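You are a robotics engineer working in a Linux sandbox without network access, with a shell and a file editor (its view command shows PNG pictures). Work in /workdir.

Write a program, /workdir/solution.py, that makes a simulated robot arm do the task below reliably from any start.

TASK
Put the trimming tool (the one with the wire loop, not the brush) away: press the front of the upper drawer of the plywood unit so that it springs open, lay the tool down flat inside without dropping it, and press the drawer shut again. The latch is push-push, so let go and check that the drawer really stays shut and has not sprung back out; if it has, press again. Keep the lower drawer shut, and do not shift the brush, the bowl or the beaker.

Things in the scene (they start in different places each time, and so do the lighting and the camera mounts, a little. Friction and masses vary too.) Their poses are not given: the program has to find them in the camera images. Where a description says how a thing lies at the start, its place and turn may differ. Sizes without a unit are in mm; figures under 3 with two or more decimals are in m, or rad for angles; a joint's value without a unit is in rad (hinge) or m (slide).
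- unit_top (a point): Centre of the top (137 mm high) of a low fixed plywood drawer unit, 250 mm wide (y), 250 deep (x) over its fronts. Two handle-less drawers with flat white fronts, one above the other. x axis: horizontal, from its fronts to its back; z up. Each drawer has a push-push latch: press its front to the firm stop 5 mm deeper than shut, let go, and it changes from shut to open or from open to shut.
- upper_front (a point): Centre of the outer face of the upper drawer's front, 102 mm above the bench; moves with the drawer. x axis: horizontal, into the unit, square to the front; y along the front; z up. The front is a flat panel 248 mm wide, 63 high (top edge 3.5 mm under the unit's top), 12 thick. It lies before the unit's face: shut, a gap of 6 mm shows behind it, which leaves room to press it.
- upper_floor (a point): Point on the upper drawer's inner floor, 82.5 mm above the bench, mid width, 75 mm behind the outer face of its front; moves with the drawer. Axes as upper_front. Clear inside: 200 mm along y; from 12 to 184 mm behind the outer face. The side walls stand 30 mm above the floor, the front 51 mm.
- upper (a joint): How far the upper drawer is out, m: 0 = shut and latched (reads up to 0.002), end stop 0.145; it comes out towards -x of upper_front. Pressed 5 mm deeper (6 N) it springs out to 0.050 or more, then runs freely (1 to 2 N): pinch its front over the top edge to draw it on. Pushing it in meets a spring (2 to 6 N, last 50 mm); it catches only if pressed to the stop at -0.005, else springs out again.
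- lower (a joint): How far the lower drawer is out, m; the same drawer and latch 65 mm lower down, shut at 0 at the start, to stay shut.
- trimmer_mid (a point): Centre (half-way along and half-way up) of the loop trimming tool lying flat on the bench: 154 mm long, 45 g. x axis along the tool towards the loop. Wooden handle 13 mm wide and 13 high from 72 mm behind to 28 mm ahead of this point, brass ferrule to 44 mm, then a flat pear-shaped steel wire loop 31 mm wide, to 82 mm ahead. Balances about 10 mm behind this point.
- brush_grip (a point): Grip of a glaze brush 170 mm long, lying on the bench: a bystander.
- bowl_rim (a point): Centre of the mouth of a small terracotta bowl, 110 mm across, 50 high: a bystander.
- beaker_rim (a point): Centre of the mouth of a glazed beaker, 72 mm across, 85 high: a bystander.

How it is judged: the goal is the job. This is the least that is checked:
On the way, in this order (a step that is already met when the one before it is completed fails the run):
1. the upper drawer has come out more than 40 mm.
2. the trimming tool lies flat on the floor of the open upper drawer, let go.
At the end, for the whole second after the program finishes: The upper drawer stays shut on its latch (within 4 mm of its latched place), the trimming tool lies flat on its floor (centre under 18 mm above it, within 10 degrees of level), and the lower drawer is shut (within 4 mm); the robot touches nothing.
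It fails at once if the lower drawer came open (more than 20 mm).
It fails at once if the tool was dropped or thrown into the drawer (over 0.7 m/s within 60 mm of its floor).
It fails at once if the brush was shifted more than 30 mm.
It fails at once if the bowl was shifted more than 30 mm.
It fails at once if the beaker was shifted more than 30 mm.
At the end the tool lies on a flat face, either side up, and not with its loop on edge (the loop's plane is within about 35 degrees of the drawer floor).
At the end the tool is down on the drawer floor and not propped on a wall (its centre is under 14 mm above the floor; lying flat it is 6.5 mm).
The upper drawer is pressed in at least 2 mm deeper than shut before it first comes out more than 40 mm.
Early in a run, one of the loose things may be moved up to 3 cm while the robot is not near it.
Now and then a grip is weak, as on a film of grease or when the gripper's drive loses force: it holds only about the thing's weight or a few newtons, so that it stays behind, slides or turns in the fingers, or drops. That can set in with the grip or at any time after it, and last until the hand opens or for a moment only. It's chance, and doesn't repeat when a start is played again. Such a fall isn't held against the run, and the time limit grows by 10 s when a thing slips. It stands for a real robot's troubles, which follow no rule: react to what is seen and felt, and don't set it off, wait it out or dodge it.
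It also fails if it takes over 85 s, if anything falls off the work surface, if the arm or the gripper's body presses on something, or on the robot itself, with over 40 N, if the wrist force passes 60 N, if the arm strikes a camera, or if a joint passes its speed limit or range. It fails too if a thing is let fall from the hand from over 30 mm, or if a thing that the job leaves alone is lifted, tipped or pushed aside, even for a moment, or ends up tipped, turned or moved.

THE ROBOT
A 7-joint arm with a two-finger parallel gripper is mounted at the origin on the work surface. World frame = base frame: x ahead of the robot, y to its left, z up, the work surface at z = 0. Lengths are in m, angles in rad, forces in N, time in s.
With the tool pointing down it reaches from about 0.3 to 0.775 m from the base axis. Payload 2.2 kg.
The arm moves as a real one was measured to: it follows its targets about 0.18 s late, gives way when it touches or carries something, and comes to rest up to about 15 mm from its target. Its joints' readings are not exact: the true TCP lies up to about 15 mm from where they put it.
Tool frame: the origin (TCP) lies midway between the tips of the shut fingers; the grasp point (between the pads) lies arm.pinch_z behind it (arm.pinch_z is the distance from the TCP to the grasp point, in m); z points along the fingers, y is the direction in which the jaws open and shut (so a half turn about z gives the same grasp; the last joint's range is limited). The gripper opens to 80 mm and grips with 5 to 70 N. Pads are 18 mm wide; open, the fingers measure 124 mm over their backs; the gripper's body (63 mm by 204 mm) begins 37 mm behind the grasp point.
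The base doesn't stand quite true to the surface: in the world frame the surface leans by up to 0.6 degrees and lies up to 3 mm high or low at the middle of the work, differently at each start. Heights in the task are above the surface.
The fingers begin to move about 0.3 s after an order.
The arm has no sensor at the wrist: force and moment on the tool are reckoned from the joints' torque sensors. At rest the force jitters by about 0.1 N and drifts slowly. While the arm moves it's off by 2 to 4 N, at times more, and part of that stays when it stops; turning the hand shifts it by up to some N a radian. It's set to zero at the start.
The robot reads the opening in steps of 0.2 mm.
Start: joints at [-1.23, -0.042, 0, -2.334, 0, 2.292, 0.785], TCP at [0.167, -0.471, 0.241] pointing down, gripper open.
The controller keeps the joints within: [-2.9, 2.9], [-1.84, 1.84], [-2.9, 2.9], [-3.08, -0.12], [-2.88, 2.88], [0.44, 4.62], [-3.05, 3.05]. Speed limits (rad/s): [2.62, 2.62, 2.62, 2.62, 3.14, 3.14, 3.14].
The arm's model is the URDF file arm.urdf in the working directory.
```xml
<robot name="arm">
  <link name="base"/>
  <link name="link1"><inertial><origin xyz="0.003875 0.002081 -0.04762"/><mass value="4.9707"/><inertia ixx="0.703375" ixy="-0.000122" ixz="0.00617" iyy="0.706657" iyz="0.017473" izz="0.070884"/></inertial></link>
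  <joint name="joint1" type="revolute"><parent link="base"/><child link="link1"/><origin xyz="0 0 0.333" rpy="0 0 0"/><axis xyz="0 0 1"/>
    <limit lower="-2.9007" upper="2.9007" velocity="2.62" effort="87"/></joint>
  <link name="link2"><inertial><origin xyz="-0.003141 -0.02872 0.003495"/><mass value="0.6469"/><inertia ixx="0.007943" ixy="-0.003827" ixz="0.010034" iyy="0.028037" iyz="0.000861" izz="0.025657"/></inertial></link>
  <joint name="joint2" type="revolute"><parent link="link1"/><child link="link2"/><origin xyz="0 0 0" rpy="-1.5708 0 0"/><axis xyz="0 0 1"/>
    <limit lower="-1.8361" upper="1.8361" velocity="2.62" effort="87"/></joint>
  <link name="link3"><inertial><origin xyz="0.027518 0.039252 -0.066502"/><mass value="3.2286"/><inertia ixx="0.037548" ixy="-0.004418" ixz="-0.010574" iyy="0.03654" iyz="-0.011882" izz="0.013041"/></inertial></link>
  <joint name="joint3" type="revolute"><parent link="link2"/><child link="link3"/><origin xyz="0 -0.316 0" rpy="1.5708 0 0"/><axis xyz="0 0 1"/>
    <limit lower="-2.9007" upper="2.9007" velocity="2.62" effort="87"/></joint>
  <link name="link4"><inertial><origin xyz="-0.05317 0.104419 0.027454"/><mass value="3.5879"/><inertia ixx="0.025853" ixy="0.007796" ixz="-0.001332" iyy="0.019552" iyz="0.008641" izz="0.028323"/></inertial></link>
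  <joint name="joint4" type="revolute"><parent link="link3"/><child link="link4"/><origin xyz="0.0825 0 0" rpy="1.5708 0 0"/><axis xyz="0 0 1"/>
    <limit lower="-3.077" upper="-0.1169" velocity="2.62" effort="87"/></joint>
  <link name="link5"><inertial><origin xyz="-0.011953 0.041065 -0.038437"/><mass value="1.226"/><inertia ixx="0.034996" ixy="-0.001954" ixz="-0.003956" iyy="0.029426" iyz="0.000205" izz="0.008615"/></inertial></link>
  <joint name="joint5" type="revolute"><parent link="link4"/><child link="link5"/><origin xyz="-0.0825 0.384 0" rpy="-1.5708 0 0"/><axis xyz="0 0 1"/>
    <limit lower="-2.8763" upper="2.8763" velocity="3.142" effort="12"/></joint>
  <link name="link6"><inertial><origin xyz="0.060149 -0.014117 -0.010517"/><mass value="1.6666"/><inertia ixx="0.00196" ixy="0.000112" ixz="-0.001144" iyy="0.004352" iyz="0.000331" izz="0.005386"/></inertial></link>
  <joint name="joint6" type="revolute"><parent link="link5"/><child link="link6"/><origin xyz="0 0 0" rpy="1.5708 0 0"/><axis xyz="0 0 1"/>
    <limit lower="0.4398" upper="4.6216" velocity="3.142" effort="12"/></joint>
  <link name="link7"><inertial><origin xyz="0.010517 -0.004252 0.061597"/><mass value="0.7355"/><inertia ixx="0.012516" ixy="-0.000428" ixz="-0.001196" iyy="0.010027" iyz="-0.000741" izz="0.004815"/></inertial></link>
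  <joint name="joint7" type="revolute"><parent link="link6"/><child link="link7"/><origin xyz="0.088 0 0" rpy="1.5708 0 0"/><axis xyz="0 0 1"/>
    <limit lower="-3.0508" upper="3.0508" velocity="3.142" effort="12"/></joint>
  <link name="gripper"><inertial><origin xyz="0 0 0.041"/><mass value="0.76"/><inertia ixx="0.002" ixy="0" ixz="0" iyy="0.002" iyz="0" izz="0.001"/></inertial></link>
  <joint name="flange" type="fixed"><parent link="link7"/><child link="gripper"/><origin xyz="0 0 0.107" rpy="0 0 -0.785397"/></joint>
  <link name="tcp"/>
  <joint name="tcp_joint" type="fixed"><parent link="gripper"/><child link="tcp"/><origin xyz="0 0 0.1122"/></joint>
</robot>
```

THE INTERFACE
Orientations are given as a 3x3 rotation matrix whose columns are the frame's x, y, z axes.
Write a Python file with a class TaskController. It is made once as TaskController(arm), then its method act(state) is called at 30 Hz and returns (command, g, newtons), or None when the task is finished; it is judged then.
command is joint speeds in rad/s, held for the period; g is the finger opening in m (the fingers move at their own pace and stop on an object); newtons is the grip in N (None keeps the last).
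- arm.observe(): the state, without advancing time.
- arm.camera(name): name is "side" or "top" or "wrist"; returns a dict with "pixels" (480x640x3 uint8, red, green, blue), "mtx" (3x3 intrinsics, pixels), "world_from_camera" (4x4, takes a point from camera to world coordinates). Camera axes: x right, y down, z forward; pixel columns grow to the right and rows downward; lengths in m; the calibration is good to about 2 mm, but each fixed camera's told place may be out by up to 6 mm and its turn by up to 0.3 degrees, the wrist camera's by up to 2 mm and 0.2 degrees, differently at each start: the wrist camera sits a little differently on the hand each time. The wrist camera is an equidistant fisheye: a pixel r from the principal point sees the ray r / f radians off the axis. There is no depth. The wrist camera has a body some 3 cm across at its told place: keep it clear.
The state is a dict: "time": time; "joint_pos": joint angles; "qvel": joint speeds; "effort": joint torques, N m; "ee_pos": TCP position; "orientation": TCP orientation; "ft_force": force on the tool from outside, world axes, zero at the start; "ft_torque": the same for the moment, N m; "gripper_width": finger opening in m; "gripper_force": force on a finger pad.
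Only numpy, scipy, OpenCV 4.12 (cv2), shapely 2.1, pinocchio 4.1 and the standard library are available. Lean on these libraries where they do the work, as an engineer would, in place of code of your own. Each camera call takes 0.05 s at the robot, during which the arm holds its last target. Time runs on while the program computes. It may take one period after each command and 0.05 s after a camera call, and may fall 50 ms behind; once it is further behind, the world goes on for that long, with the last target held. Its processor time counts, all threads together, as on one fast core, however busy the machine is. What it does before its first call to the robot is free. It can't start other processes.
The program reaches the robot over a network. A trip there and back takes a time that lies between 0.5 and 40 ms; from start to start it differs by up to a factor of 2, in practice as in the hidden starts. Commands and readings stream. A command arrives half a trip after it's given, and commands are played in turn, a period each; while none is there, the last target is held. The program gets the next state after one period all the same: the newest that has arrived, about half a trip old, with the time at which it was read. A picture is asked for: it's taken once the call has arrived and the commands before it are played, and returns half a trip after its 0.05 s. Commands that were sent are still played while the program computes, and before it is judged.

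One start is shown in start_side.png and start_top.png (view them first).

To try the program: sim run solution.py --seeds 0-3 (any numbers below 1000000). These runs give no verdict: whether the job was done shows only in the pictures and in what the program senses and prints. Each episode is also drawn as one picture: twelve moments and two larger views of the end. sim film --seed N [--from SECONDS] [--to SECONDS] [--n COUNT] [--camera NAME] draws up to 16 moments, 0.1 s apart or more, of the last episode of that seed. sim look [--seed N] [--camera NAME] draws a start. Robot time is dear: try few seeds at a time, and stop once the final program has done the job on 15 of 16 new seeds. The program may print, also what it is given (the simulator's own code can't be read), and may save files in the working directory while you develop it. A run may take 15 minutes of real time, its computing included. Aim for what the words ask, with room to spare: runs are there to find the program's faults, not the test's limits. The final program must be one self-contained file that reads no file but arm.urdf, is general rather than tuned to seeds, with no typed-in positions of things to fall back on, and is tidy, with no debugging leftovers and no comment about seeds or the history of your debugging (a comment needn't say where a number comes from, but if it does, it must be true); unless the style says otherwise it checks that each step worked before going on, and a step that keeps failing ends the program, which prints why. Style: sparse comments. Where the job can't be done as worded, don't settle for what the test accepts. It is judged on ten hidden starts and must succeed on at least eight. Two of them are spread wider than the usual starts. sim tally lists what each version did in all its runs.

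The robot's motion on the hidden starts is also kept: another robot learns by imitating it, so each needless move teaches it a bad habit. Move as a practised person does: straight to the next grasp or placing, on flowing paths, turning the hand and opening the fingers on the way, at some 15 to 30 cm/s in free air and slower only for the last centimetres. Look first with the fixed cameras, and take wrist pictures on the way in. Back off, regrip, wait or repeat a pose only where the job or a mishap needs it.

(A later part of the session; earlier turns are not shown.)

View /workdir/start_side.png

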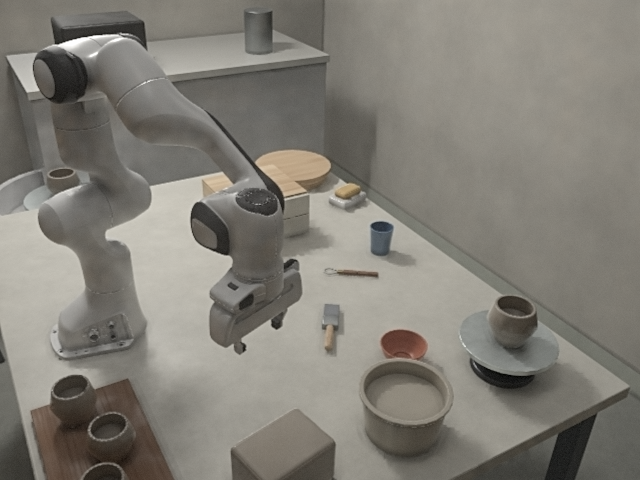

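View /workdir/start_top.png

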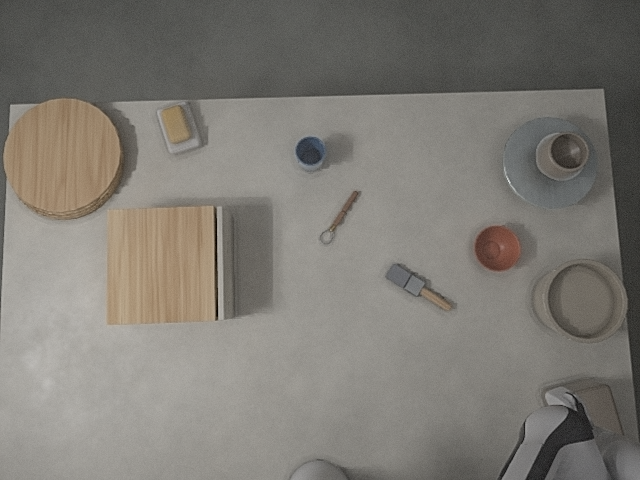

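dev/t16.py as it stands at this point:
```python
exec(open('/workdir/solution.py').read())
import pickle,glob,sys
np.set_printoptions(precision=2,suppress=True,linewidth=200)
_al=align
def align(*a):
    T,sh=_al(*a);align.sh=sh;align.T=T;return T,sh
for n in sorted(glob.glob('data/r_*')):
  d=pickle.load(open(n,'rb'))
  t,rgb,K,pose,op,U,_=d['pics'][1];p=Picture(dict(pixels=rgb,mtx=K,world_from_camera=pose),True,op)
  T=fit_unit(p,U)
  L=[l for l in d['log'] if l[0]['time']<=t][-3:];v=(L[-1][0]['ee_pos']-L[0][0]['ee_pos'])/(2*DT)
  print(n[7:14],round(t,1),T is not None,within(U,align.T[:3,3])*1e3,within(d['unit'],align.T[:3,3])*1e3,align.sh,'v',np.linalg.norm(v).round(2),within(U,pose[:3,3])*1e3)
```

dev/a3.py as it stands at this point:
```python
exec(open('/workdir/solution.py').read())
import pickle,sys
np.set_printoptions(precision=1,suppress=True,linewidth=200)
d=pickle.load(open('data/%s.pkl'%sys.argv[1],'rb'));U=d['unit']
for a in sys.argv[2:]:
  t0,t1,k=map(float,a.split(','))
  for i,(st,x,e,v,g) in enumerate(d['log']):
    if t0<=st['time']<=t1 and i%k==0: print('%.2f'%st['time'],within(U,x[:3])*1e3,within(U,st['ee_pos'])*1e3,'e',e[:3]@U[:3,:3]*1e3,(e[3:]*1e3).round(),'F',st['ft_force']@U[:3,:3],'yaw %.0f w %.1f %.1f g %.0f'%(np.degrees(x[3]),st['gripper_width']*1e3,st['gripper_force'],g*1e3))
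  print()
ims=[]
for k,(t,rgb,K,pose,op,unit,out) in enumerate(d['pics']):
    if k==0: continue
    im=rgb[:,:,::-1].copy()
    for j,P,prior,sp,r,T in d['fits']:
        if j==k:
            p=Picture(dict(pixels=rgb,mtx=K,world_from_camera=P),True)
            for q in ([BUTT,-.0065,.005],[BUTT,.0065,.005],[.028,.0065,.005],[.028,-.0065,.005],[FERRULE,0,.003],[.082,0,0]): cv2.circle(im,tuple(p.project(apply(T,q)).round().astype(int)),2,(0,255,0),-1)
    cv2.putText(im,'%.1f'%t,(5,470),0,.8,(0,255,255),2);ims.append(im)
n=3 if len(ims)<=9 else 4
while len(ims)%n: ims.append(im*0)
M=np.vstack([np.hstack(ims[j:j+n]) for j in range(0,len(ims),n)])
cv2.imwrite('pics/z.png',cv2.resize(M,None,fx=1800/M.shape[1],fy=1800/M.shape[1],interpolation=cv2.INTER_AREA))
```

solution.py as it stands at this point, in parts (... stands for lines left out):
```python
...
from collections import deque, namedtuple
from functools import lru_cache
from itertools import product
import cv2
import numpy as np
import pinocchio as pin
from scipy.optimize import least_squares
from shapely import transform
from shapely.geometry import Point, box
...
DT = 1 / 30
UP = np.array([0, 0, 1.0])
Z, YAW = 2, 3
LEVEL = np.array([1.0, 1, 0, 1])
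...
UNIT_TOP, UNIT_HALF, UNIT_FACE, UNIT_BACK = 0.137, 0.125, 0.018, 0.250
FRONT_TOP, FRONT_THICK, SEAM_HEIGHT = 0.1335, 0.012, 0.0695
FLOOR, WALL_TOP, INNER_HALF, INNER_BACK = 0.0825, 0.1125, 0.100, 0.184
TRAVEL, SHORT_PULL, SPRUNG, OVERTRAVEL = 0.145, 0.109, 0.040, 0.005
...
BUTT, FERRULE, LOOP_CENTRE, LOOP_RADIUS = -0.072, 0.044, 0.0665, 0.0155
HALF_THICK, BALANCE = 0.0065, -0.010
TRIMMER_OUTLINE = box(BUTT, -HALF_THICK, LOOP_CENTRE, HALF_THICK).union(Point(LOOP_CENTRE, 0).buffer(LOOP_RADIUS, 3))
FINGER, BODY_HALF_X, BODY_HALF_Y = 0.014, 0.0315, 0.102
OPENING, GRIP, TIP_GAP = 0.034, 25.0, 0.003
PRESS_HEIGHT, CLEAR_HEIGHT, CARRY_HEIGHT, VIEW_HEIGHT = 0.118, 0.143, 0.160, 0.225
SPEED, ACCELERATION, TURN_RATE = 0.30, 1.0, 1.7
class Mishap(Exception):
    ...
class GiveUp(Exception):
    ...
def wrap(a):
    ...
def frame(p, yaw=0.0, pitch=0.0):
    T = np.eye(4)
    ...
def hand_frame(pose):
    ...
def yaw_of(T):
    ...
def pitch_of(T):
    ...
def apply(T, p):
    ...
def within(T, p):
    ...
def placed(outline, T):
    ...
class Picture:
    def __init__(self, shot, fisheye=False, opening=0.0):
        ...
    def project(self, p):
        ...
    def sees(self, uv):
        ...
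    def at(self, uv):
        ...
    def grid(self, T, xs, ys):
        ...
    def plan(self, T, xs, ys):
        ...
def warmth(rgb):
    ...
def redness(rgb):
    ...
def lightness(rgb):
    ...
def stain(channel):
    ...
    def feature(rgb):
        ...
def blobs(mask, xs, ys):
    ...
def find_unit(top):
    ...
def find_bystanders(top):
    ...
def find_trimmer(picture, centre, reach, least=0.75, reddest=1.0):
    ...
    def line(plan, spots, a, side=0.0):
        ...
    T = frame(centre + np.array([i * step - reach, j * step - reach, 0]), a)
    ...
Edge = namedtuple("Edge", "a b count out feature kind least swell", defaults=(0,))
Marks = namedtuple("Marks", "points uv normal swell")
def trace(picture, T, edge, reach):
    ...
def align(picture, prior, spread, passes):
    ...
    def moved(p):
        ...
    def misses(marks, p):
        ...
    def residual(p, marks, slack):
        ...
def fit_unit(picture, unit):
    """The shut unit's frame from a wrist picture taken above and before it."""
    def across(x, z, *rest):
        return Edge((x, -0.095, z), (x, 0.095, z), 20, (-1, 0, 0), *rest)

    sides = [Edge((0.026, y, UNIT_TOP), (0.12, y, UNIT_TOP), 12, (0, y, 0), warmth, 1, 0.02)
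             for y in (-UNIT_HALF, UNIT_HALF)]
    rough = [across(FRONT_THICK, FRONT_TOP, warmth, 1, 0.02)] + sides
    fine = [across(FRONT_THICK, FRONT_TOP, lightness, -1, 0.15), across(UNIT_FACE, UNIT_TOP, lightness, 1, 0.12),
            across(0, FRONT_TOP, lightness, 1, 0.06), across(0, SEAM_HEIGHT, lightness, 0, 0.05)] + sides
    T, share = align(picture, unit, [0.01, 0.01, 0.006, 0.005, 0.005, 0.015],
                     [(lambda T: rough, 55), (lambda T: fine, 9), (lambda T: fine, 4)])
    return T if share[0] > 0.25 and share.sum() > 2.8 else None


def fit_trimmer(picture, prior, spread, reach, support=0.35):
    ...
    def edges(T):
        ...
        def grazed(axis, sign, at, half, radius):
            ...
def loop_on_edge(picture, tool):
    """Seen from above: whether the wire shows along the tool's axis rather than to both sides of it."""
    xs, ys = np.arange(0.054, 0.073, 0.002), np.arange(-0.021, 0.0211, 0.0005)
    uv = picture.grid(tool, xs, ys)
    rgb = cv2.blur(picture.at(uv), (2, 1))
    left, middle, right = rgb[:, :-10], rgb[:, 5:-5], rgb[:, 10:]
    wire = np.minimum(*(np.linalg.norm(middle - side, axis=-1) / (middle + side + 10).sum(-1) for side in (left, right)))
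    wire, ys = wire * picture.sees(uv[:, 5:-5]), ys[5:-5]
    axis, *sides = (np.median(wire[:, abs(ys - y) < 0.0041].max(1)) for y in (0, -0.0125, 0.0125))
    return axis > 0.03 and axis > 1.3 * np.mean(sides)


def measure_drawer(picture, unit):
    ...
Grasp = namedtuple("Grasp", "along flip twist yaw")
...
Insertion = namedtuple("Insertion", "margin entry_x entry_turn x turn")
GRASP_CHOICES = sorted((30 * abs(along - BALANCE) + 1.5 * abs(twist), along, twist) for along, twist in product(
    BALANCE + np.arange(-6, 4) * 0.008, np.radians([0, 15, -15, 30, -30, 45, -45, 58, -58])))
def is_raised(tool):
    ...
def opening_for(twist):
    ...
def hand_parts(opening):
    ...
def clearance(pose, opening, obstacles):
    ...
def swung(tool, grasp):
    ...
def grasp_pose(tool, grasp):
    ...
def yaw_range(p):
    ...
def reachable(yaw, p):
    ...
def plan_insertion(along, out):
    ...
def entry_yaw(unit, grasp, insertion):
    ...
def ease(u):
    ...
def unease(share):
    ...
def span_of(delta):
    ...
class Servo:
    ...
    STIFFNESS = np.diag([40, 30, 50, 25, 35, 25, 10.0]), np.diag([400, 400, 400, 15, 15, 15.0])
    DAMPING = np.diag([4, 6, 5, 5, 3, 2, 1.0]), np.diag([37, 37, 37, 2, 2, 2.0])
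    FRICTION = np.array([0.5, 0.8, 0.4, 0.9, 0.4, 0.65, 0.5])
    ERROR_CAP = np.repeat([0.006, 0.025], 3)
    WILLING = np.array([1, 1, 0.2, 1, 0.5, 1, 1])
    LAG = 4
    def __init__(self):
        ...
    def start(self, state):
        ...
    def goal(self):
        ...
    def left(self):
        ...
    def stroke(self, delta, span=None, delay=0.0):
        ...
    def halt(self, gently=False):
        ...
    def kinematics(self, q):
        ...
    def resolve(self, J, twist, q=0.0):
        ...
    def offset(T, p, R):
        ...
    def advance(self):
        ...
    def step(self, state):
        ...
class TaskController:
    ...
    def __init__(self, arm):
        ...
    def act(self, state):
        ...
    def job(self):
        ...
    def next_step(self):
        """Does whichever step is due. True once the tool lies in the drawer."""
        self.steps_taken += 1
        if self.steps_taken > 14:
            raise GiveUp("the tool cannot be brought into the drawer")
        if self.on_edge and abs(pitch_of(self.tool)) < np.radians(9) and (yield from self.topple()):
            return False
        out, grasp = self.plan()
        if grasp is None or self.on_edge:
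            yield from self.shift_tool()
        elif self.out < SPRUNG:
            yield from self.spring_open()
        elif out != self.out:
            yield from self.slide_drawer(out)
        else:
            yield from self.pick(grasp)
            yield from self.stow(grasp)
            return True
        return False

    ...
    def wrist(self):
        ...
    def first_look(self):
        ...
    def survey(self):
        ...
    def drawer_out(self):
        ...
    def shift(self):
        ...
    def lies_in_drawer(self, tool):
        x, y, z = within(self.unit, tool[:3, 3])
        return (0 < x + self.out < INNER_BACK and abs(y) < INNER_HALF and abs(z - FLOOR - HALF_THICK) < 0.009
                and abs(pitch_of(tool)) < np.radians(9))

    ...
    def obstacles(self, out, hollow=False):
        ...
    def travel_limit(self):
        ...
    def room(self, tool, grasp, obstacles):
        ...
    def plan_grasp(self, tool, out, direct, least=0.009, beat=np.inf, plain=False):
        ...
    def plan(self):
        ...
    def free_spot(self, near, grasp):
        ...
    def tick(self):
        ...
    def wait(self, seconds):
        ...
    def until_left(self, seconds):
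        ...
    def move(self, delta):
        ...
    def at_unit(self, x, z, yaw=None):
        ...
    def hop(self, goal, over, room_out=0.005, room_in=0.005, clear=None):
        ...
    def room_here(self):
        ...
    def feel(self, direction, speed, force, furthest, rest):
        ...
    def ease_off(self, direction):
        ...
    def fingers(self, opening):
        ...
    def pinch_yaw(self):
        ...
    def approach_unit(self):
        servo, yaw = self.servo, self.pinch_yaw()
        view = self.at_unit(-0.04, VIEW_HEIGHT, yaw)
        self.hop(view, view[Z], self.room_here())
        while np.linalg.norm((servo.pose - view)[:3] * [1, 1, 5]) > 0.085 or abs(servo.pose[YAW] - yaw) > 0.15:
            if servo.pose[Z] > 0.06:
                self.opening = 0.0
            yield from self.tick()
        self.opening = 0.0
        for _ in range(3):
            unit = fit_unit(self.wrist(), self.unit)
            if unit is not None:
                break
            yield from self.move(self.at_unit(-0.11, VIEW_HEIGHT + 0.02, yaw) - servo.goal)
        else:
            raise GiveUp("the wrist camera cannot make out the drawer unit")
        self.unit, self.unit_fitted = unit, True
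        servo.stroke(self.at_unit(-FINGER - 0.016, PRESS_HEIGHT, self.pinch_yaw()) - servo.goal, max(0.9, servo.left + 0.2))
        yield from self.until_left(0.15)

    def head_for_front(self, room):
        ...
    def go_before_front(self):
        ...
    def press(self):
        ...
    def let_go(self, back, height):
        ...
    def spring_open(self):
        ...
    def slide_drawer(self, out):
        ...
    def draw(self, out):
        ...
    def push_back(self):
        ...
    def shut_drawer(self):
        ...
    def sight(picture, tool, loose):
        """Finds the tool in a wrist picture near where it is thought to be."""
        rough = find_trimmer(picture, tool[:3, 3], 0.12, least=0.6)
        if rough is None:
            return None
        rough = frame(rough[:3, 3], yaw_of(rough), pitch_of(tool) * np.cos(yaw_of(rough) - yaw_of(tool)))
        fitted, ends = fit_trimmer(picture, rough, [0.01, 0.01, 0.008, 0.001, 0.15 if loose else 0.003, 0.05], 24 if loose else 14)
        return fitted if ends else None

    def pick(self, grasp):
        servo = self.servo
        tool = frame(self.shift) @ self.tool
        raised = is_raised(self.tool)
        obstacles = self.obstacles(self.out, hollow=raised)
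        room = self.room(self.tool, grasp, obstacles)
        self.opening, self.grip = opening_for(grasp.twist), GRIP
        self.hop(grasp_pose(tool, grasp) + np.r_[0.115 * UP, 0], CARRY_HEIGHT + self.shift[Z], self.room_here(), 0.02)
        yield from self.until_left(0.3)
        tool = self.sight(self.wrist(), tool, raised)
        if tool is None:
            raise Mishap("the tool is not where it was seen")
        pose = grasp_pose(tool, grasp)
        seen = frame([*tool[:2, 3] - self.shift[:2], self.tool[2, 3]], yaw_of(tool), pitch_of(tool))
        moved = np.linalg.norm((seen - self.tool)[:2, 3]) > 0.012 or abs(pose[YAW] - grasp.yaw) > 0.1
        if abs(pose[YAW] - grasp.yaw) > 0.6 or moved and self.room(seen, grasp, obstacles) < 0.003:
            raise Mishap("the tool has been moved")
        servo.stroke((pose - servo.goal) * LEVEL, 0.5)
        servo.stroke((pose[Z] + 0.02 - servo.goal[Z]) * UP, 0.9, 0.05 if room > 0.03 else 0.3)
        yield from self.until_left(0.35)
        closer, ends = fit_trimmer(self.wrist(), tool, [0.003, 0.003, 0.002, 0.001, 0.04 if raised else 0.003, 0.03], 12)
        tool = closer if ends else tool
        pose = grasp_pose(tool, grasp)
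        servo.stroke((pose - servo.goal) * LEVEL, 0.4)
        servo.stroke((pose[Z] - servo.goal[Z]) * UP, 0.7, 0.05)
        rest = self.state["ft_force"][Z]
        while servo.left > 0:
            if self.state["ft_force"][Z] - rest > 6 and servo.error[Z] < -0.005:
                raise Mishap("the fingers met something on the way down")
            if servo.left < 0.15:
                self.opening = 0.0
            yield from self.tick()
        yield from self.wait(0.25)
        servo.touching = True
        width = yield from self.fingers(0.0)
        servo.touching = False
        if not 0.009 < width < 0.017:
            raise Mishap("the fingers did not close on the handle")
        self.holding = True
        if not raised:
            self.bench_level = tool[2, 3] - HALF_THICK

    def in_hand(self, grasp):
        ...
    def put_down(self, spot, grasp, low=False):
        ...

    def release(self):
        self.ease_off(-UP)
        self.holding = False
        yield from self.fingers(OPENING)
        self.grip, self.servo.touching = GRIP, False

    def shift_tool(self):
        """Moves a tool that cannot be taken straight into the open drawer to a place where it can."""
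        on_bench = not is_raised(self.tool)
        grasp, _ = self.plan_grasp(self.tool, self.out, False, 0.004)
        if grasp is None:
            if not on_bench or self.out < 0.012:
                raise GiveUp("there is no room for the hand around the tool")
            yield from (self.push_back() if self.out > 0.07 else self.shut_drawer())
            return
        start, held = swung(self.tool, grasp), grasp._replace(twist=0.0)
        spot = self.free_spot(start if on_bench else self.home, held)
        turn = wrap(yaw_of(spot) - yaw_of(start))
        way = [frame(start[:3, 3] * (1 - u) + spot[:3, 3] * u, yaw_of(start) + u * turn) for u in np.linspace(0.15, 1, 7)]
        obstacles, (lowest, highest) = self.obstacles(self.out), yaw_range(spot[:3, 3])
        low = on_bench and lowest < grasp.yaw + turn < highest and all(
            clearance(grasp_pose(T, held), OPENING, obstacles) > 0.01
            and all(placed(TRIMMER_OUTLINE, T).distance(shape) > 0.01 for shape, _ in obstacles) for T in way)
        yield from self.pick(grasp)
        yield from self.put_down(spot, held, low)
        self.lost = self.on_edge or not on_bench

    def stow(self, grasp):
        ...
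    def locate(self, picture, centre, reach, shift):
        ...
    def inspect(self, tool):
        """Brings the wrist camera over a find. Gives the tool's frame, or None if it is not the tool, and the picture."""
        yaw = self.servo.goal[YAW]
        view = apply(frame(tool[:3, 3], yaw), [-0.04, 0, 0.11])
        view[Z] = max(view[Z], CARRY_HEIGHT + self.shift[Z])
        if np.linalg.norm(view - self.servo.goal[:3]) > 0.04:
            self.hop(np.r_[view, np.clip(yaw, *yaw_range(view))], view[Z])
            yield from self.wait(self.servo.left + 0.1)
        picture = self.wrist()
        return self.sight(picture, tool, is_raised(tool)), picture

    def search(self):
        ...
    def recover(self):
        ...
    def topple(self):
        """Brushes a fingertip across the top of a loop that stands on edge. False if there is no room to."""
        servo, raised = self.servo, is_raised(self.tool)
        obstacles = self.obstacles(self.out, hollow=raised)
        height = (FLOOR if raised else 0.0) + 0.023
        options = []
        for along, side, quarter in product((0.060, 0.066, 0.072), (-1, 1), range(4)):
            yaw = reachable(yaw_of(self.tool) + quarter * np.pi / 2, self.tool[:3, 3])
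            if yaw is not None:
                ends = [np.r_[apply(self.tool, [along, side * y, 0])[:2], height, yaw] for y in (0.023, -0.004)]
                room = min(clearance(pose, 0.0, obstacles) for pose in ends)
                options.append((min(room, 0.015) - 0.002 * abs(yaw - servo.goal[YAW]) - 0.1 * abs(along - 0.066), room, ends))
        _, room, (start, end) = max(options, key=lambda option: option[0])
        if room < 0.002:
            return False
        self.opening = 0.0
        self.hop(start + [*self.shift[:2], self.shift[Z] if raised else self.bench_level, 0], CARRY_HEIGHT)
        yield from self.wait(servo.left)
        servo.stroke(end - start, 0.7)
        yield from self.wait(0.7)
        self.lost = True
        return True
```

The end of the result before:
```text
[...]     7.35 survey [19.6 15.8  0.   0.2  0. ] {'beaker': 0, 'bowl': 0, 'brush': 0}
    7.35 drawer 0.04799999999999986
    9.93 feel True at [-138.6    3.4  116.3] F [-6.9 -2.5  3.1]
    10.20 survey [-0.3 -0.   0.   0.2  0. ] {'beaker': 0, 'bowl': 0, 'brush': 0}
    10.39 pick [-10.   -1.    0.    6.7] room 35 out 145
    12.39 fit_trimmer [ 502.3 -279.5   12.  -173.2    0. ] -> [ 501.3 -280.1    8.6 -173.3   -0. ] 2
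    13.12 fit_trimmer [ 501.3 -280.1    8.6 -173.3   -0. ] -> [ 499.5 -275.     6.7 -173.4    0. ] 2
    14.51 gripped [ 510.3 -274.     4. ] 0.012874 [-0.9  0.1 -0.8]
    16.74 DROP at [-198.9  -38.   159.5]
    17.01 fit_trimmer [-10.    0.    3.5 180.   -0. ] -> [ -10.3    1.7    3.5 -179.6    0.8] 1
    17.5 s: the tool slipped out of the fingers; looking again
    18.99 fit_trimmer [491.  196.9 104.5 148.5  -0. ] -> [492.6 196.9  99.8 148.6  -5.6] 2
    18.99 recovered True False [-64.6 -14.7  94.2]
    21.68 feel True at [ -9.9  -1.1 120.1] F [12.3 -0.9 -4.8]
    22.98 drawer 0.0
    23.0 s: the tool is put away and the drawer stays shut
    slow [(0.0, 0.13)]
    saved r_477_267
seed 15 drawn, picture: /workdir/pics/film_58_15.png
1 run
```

```bash
cd /workdir && python dev/t16.py | grep -E "477_267|566_252|508_238"; python dev/a3.py r_566_252; cp pics/z.png pics/z1.png;  python dev/a3.py r_477_267
```

View /workdir/pics/z.png

View /workdir/pics/z1.png

```text
477_267 3.5 False [  2.74 -18.27   6.36] [ 2.49 -0.07  0.8 ] [0.15 1.   1.   0.   0.67 1.  ] v 0.18 [-105.15  -61.33  333.43]
508_238 3.5 True [ -5.2  -10.41   7.23] [-1.25 -0.   -0.  ] [1.   1.   0.9  1.   0.67 1.  ] v 0.18 [-99.19 -52.4  332.71]
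566_252 3.7 True [-11.73 -15.86   6.5 ] [-1.37  0.    0.  ] [0.95 1.   0.95 1.   0.   1.  ] v 0.18 [-91.25 -31.28 331.11]
```

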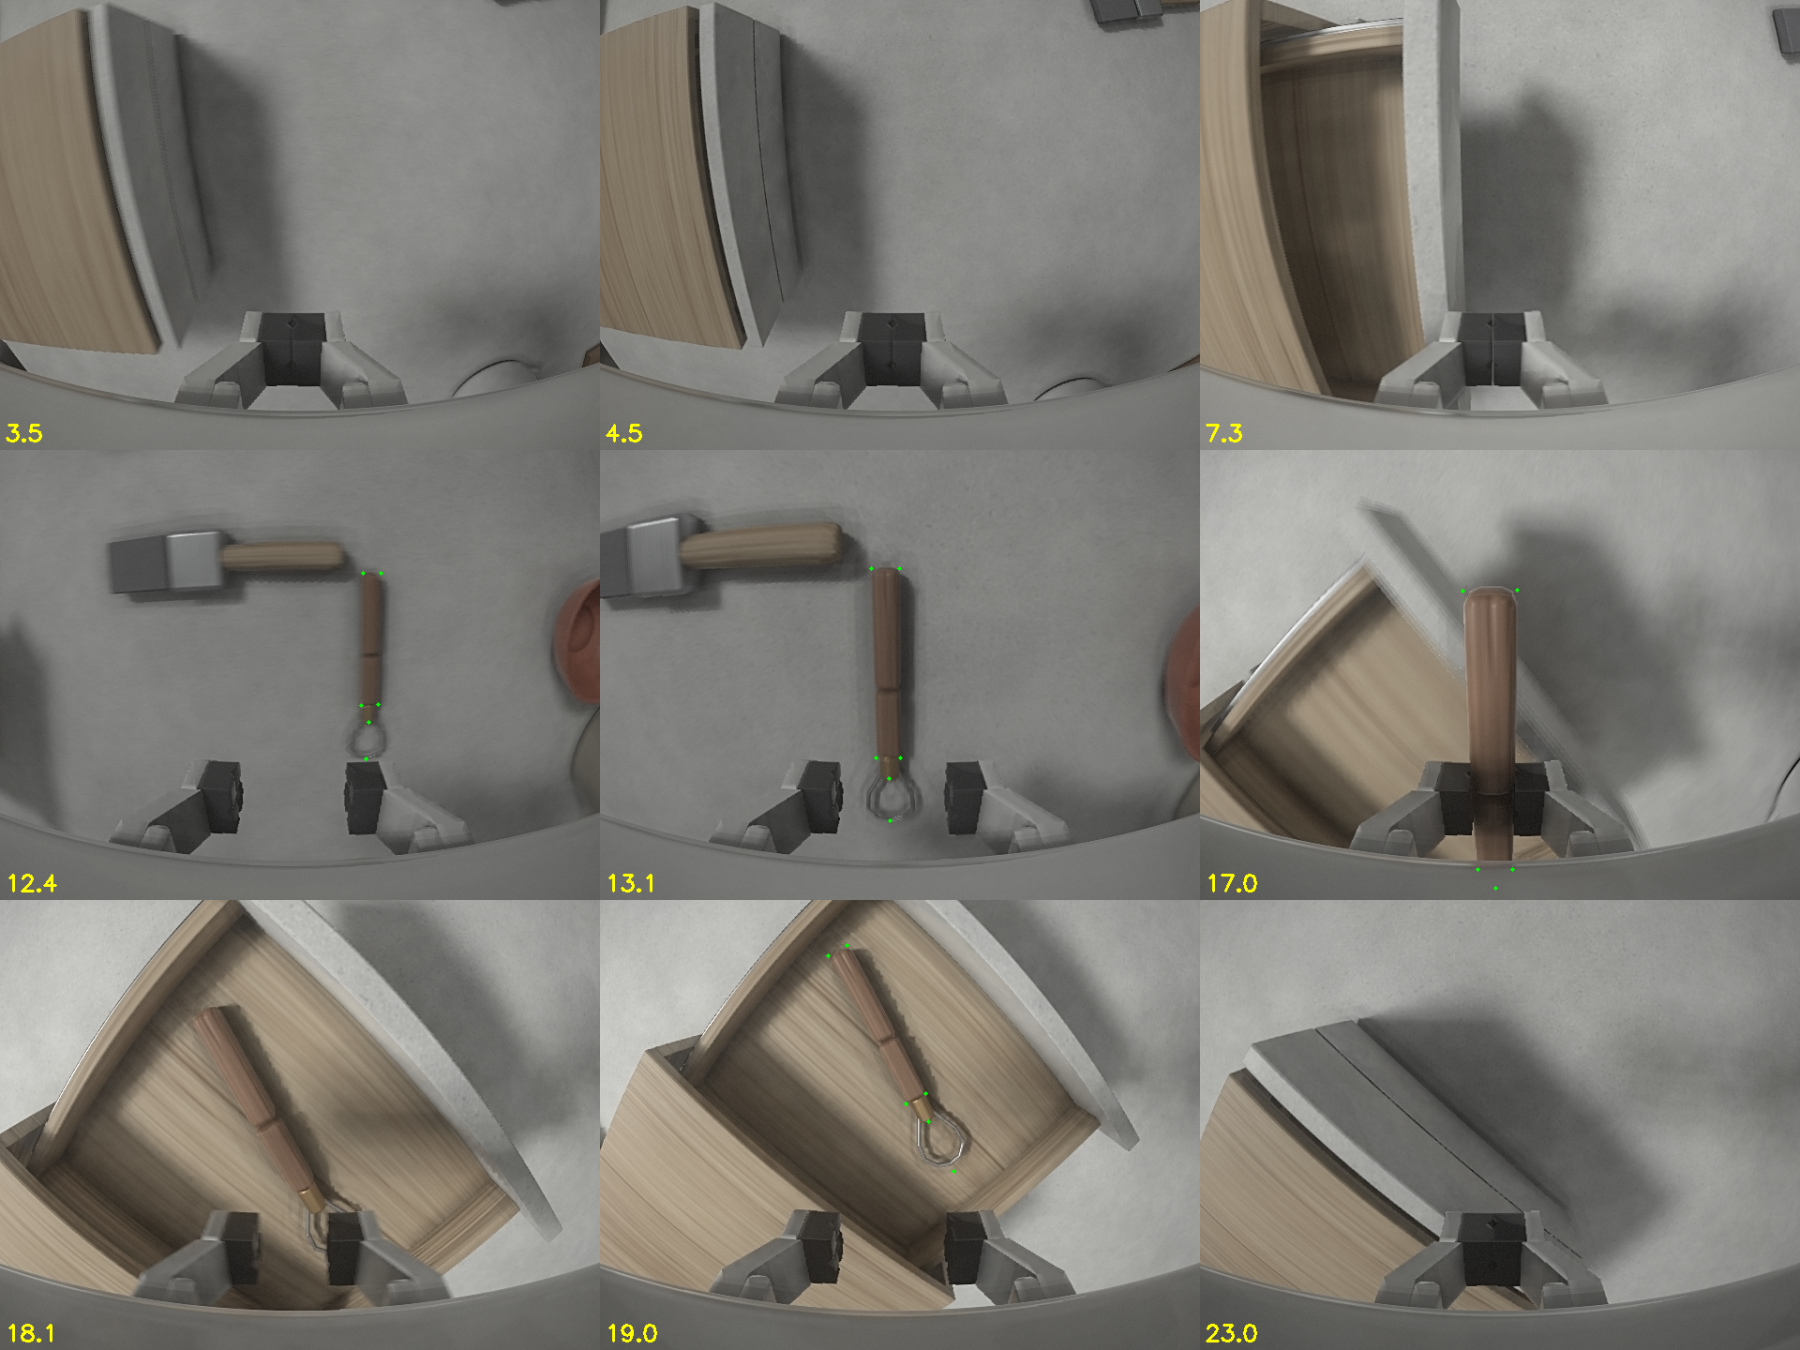

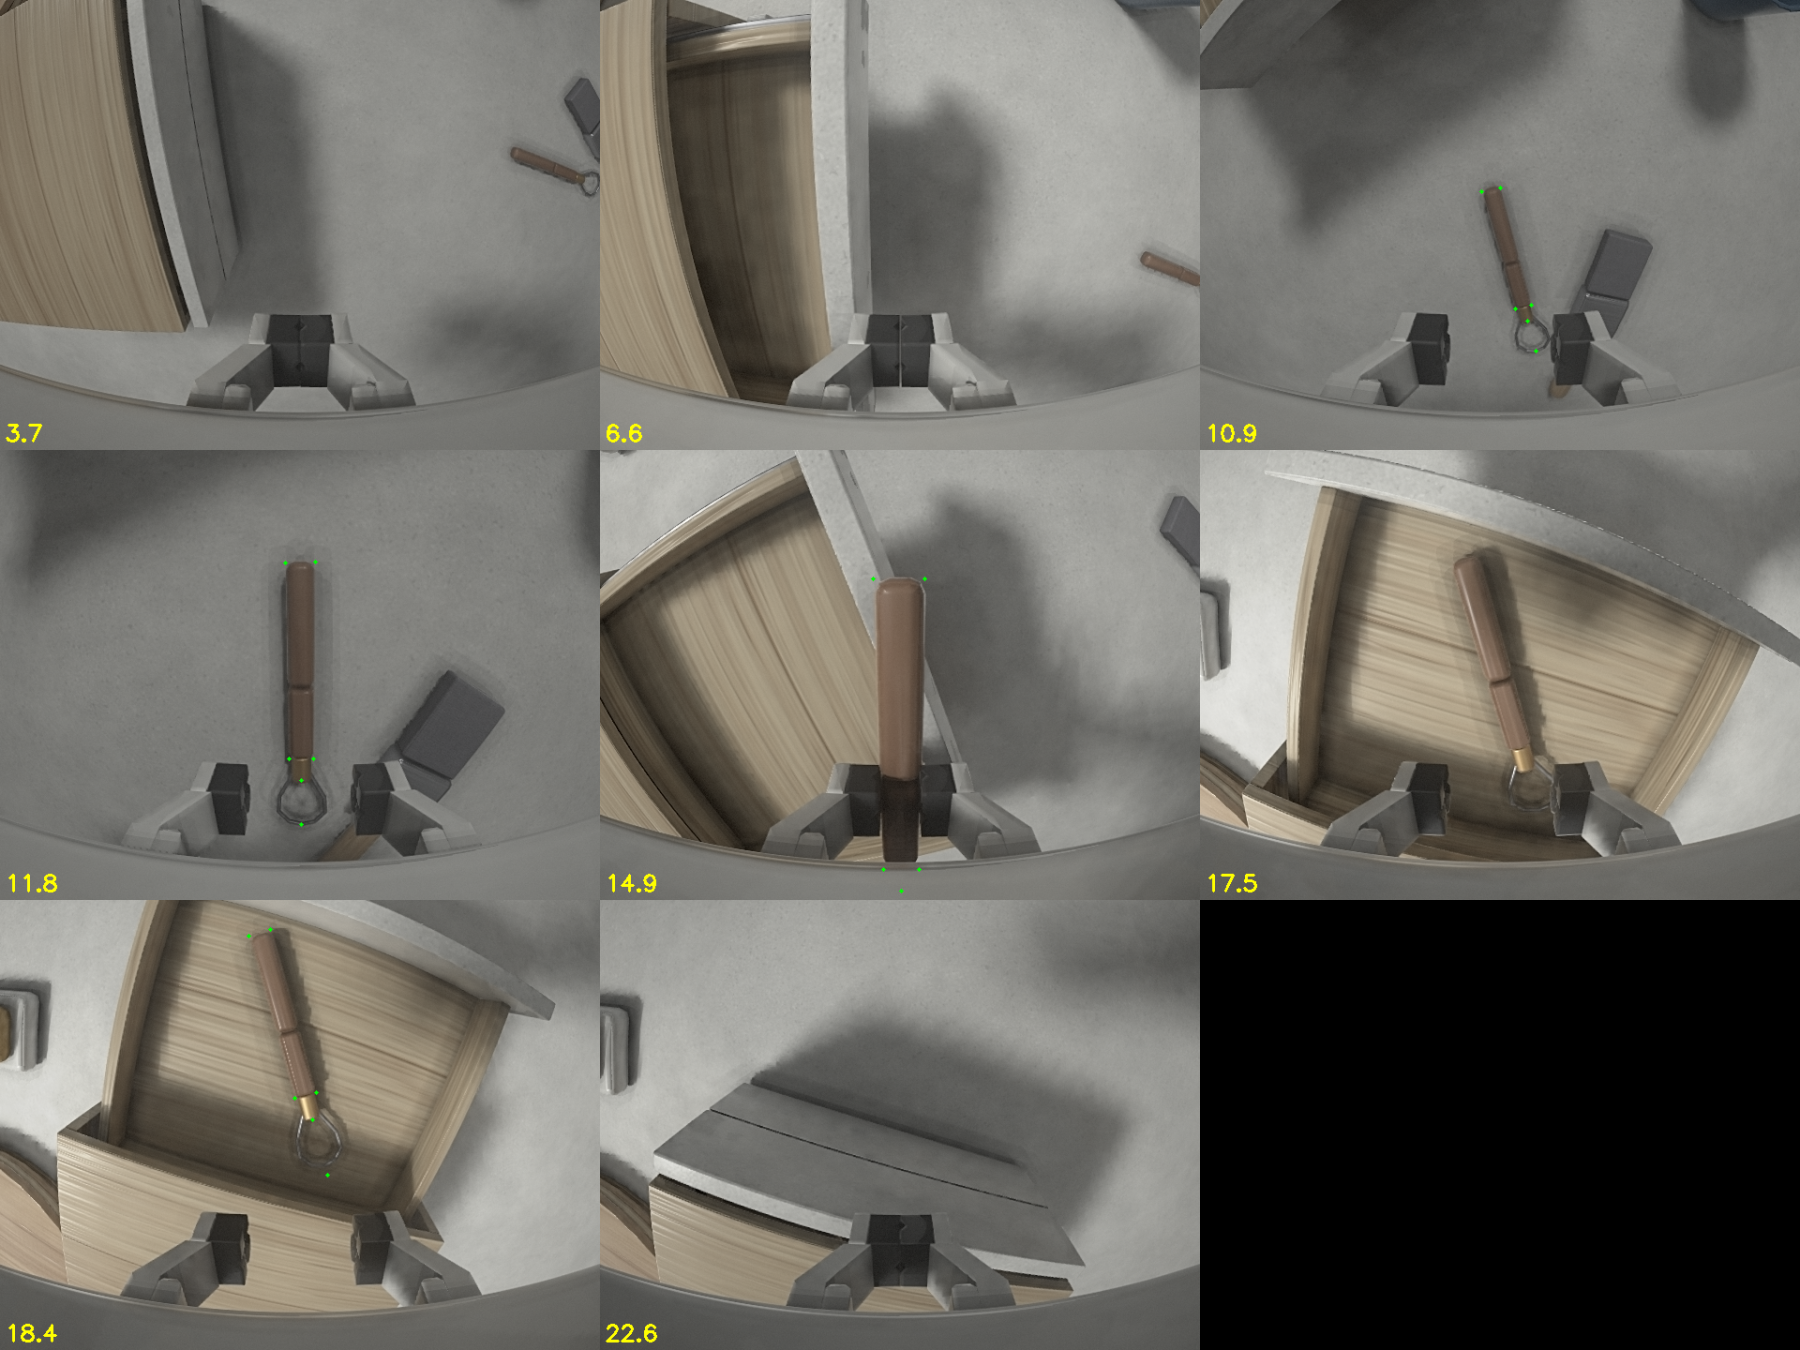

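```bash
cd /workdir && python - <<'E'
exec(open('dev/ed.py').read())
rep("share[0] > 0.25 and share.sum() > 2.8","share[:3].sum() > 1.5 and share.sum() > 2.8")
rep('''        x, y, z = within(self.unit, tool[:3, 3])
        return (0 < x + self.out < INNER_BACK and abs(y) < INNER_HALF and abs(z - FLOOR - HALF_THICK) < 0.009
                and abs(pitch_of(tool)) < np.radians(9))
''','''        floor = placed(box(FRONT_THICK - self.out, -INNER_HALF, INNER_BACK - self.out, INNER_HALF), self.unit)
        height = abs(within(self.unit, tool[:3, 3])[Z] - FLOOR - HALF_THICK)
        # Clear of the walls, the tool has nothing to be propped on.
        if floor.buffer(-0.005).contains(placed(TRIMMER_OUTLINE, tool)):
            return height < 0.015
        return floor.contains(Point(tool[:2, 3])) and height < 0.008 and abs(pitch_of(tool)) < np.radians(8)
''')
rep('''    wire = np.minimum(*(np.linalg.norm(middle - side, axis=-1) / (middle + side + 10).sum(-1) for side in (left, right)))
    wire, ys = wire * picture.sees(uv[:, 5:-5]), ys[5:-5]
''','''    contrasts = [np.linalg.norm(middle - side, axis=-1) / (middle + side + 10).sum(-1) for side in (left, right)]
    wire, ys = np.minimum(*contrasts) * picture.sees(uv[:, 5:-5]), ys[5:-5]
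''')
rep('''        servo.stroke(self.at_unit(-FINGER - 0.016, PRESS_HEIGHT, self.pinch_yaw()) - servo.goal, max(0.9, servo.left + 0.2))
''','''        goal = self.at_unit(-FINGER - 0.016, PRESS_HEIGHT, self.pinch_yaw())
        servo.stroke(goal - servo.goal, max(0.9, servo.left + 0.2))
''')
rep('''        fitted, ends = fit_trimmer(picture, rough, [0.01, 0.01, 0.008, 0.001, 0.15 if loose else 0.003, 0.05], 24 if loose else 14)
''','''        tilt, reach = (0.15, 24) if loose else (0.003, 14)
        fitted, ends = fit_trimmer(picture, rough, [0.01, 0.01, 0.008, 0.001, tilt, 0.05], reach)
''')
rep('''        closer, ends = fit_trimmer(self.wrist(), tool, [0.003, 0.003, 0.002, 0.001, 0.04 if raised else 0.003, 0.03], 12)
''','''        spread = [0.003, 0.003, 0.002, 0.001, 0.04 if raised else 0.003, 0.03]
        closer, ends = fit_trimmer(self.wrist(), tool, spread, 12)
''')
rep('''        way = [frame(start[:3, 3] * (1 - u) + spot[:3, 3] * u, yaw_of(start) + u * turn) for u in np.linspace(0.15, 1, 7)]
''','''        way = [frame((start + u * (spot - start))[:3, 3], yaw_of(start) + u * turn) for u in np.linspace(0.15, 1, 7)]
''')
rep('''Brings the wrist camera over a find. Gives the tool's frame, or None if it is not the tool, and the picture.''','''Brings the wrist camera over a find. Gives its frame (None if it is not the tool) and the picture.''')
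rep('''                options.append((min(room, 0.015) - 0.002 * abs(yaw - servo.goal[YAW]) - 0.1 * abs(along - 0.066), room, ends))
''','''                merit = min(room, 0.015) - 0.002 * abs(yaw - servo.goal[YAW]) - 0.1 * abs(along - LOOP_CENTRE)
                options.append((merit, room, ends))
''')
rep("def shift_tool(self):","def relocate_tool(self):");rep("self.shift_tool()","self.relocate_tool()")
save()
E
awk 'length>120{print FILENAME": "FNR": "length}' solution.py; wc -l solution.py; sim run solution.py --seeds 200-203
```

```text
1247 solution.py
seed 200: ran (23.9 s)
  peaks (forces smoothed over 0.04 s; joint_speed as a share of its limit): {'wrist_N': 15.83, 'joint_speed': 0.32}
  printed:
    22.5 s: the tool is put away and the drawer stays shut
seed 201: ran (22.72 s, 0.07 s of it while the program computed)
  peaks (forces smoothed over 0.04 s; joint_speed as a share of its limit): {'wrist_N': 15.97, 'joint_speed': 0.33}
  printed:
    21.3 s: the tool is put away and the drawer stays shut
seed 202: ran (33.04 s, 0.07 s of it while the program computed)
  peaks (forces smoothed over 0.04 s; joint_speed as a share of its limit): {'wrist_N': 15.64, 'joint_speed': 0.49}
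  printed:
    18.8 s: the tool moved in the fingers; looking again
    31.6 s: the tool is put away and the drawer stays shut
seed 203: ran (23.31 s, 0.09 s of it while the program computed)
  peaks (forces smoothed over 0.04 s; joint_speed as a share of its limit): {'wrist_N': 14.54, 'joint_speed': 0.64}
  printed:
    21.9 s: the tool is put away and the drawer stays shut
seed 200 drawn, picture: /workdir/pics/film_62_200.png
seed 201 drawn, picture: /workdir/pics/film_62_201.png
seed 202 drawn, picture: /workdir/pics/film_62_202.png
seed 203 drawn, picture: /workdir/pics/film_62_203.png
4 run
```

View /workdir/pics/film_62_202.png

```bash
cd /workdir && sim film --seed 202 --from 12.5 --to 20 --n 16 --camera wrist
```

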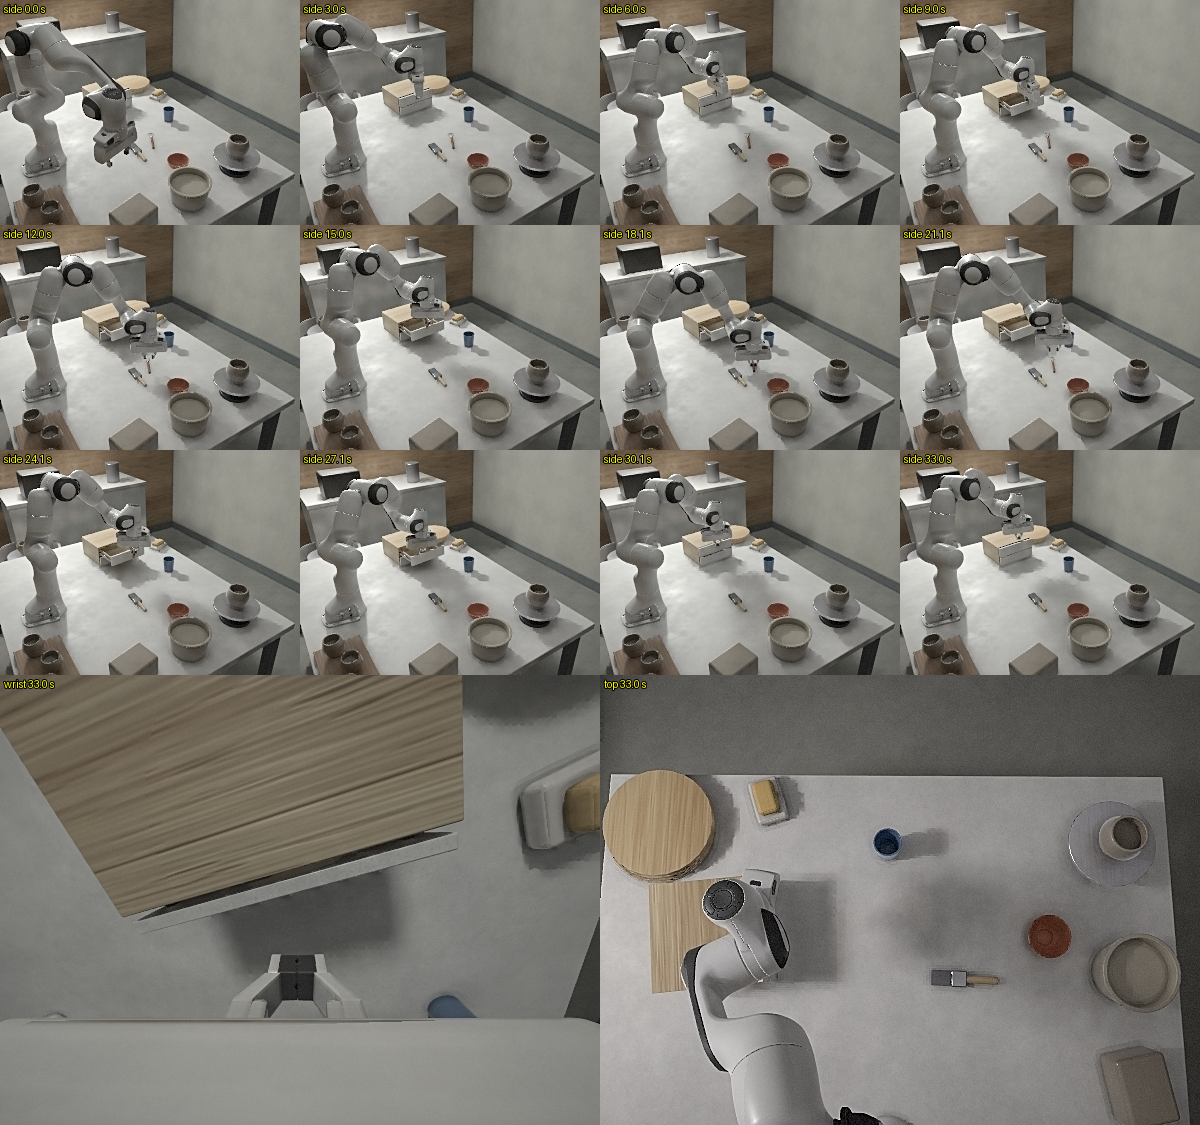

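```text
picture: /workdir/pics/part_0_202.png
```

View /workdir/pics/part_0_202.png

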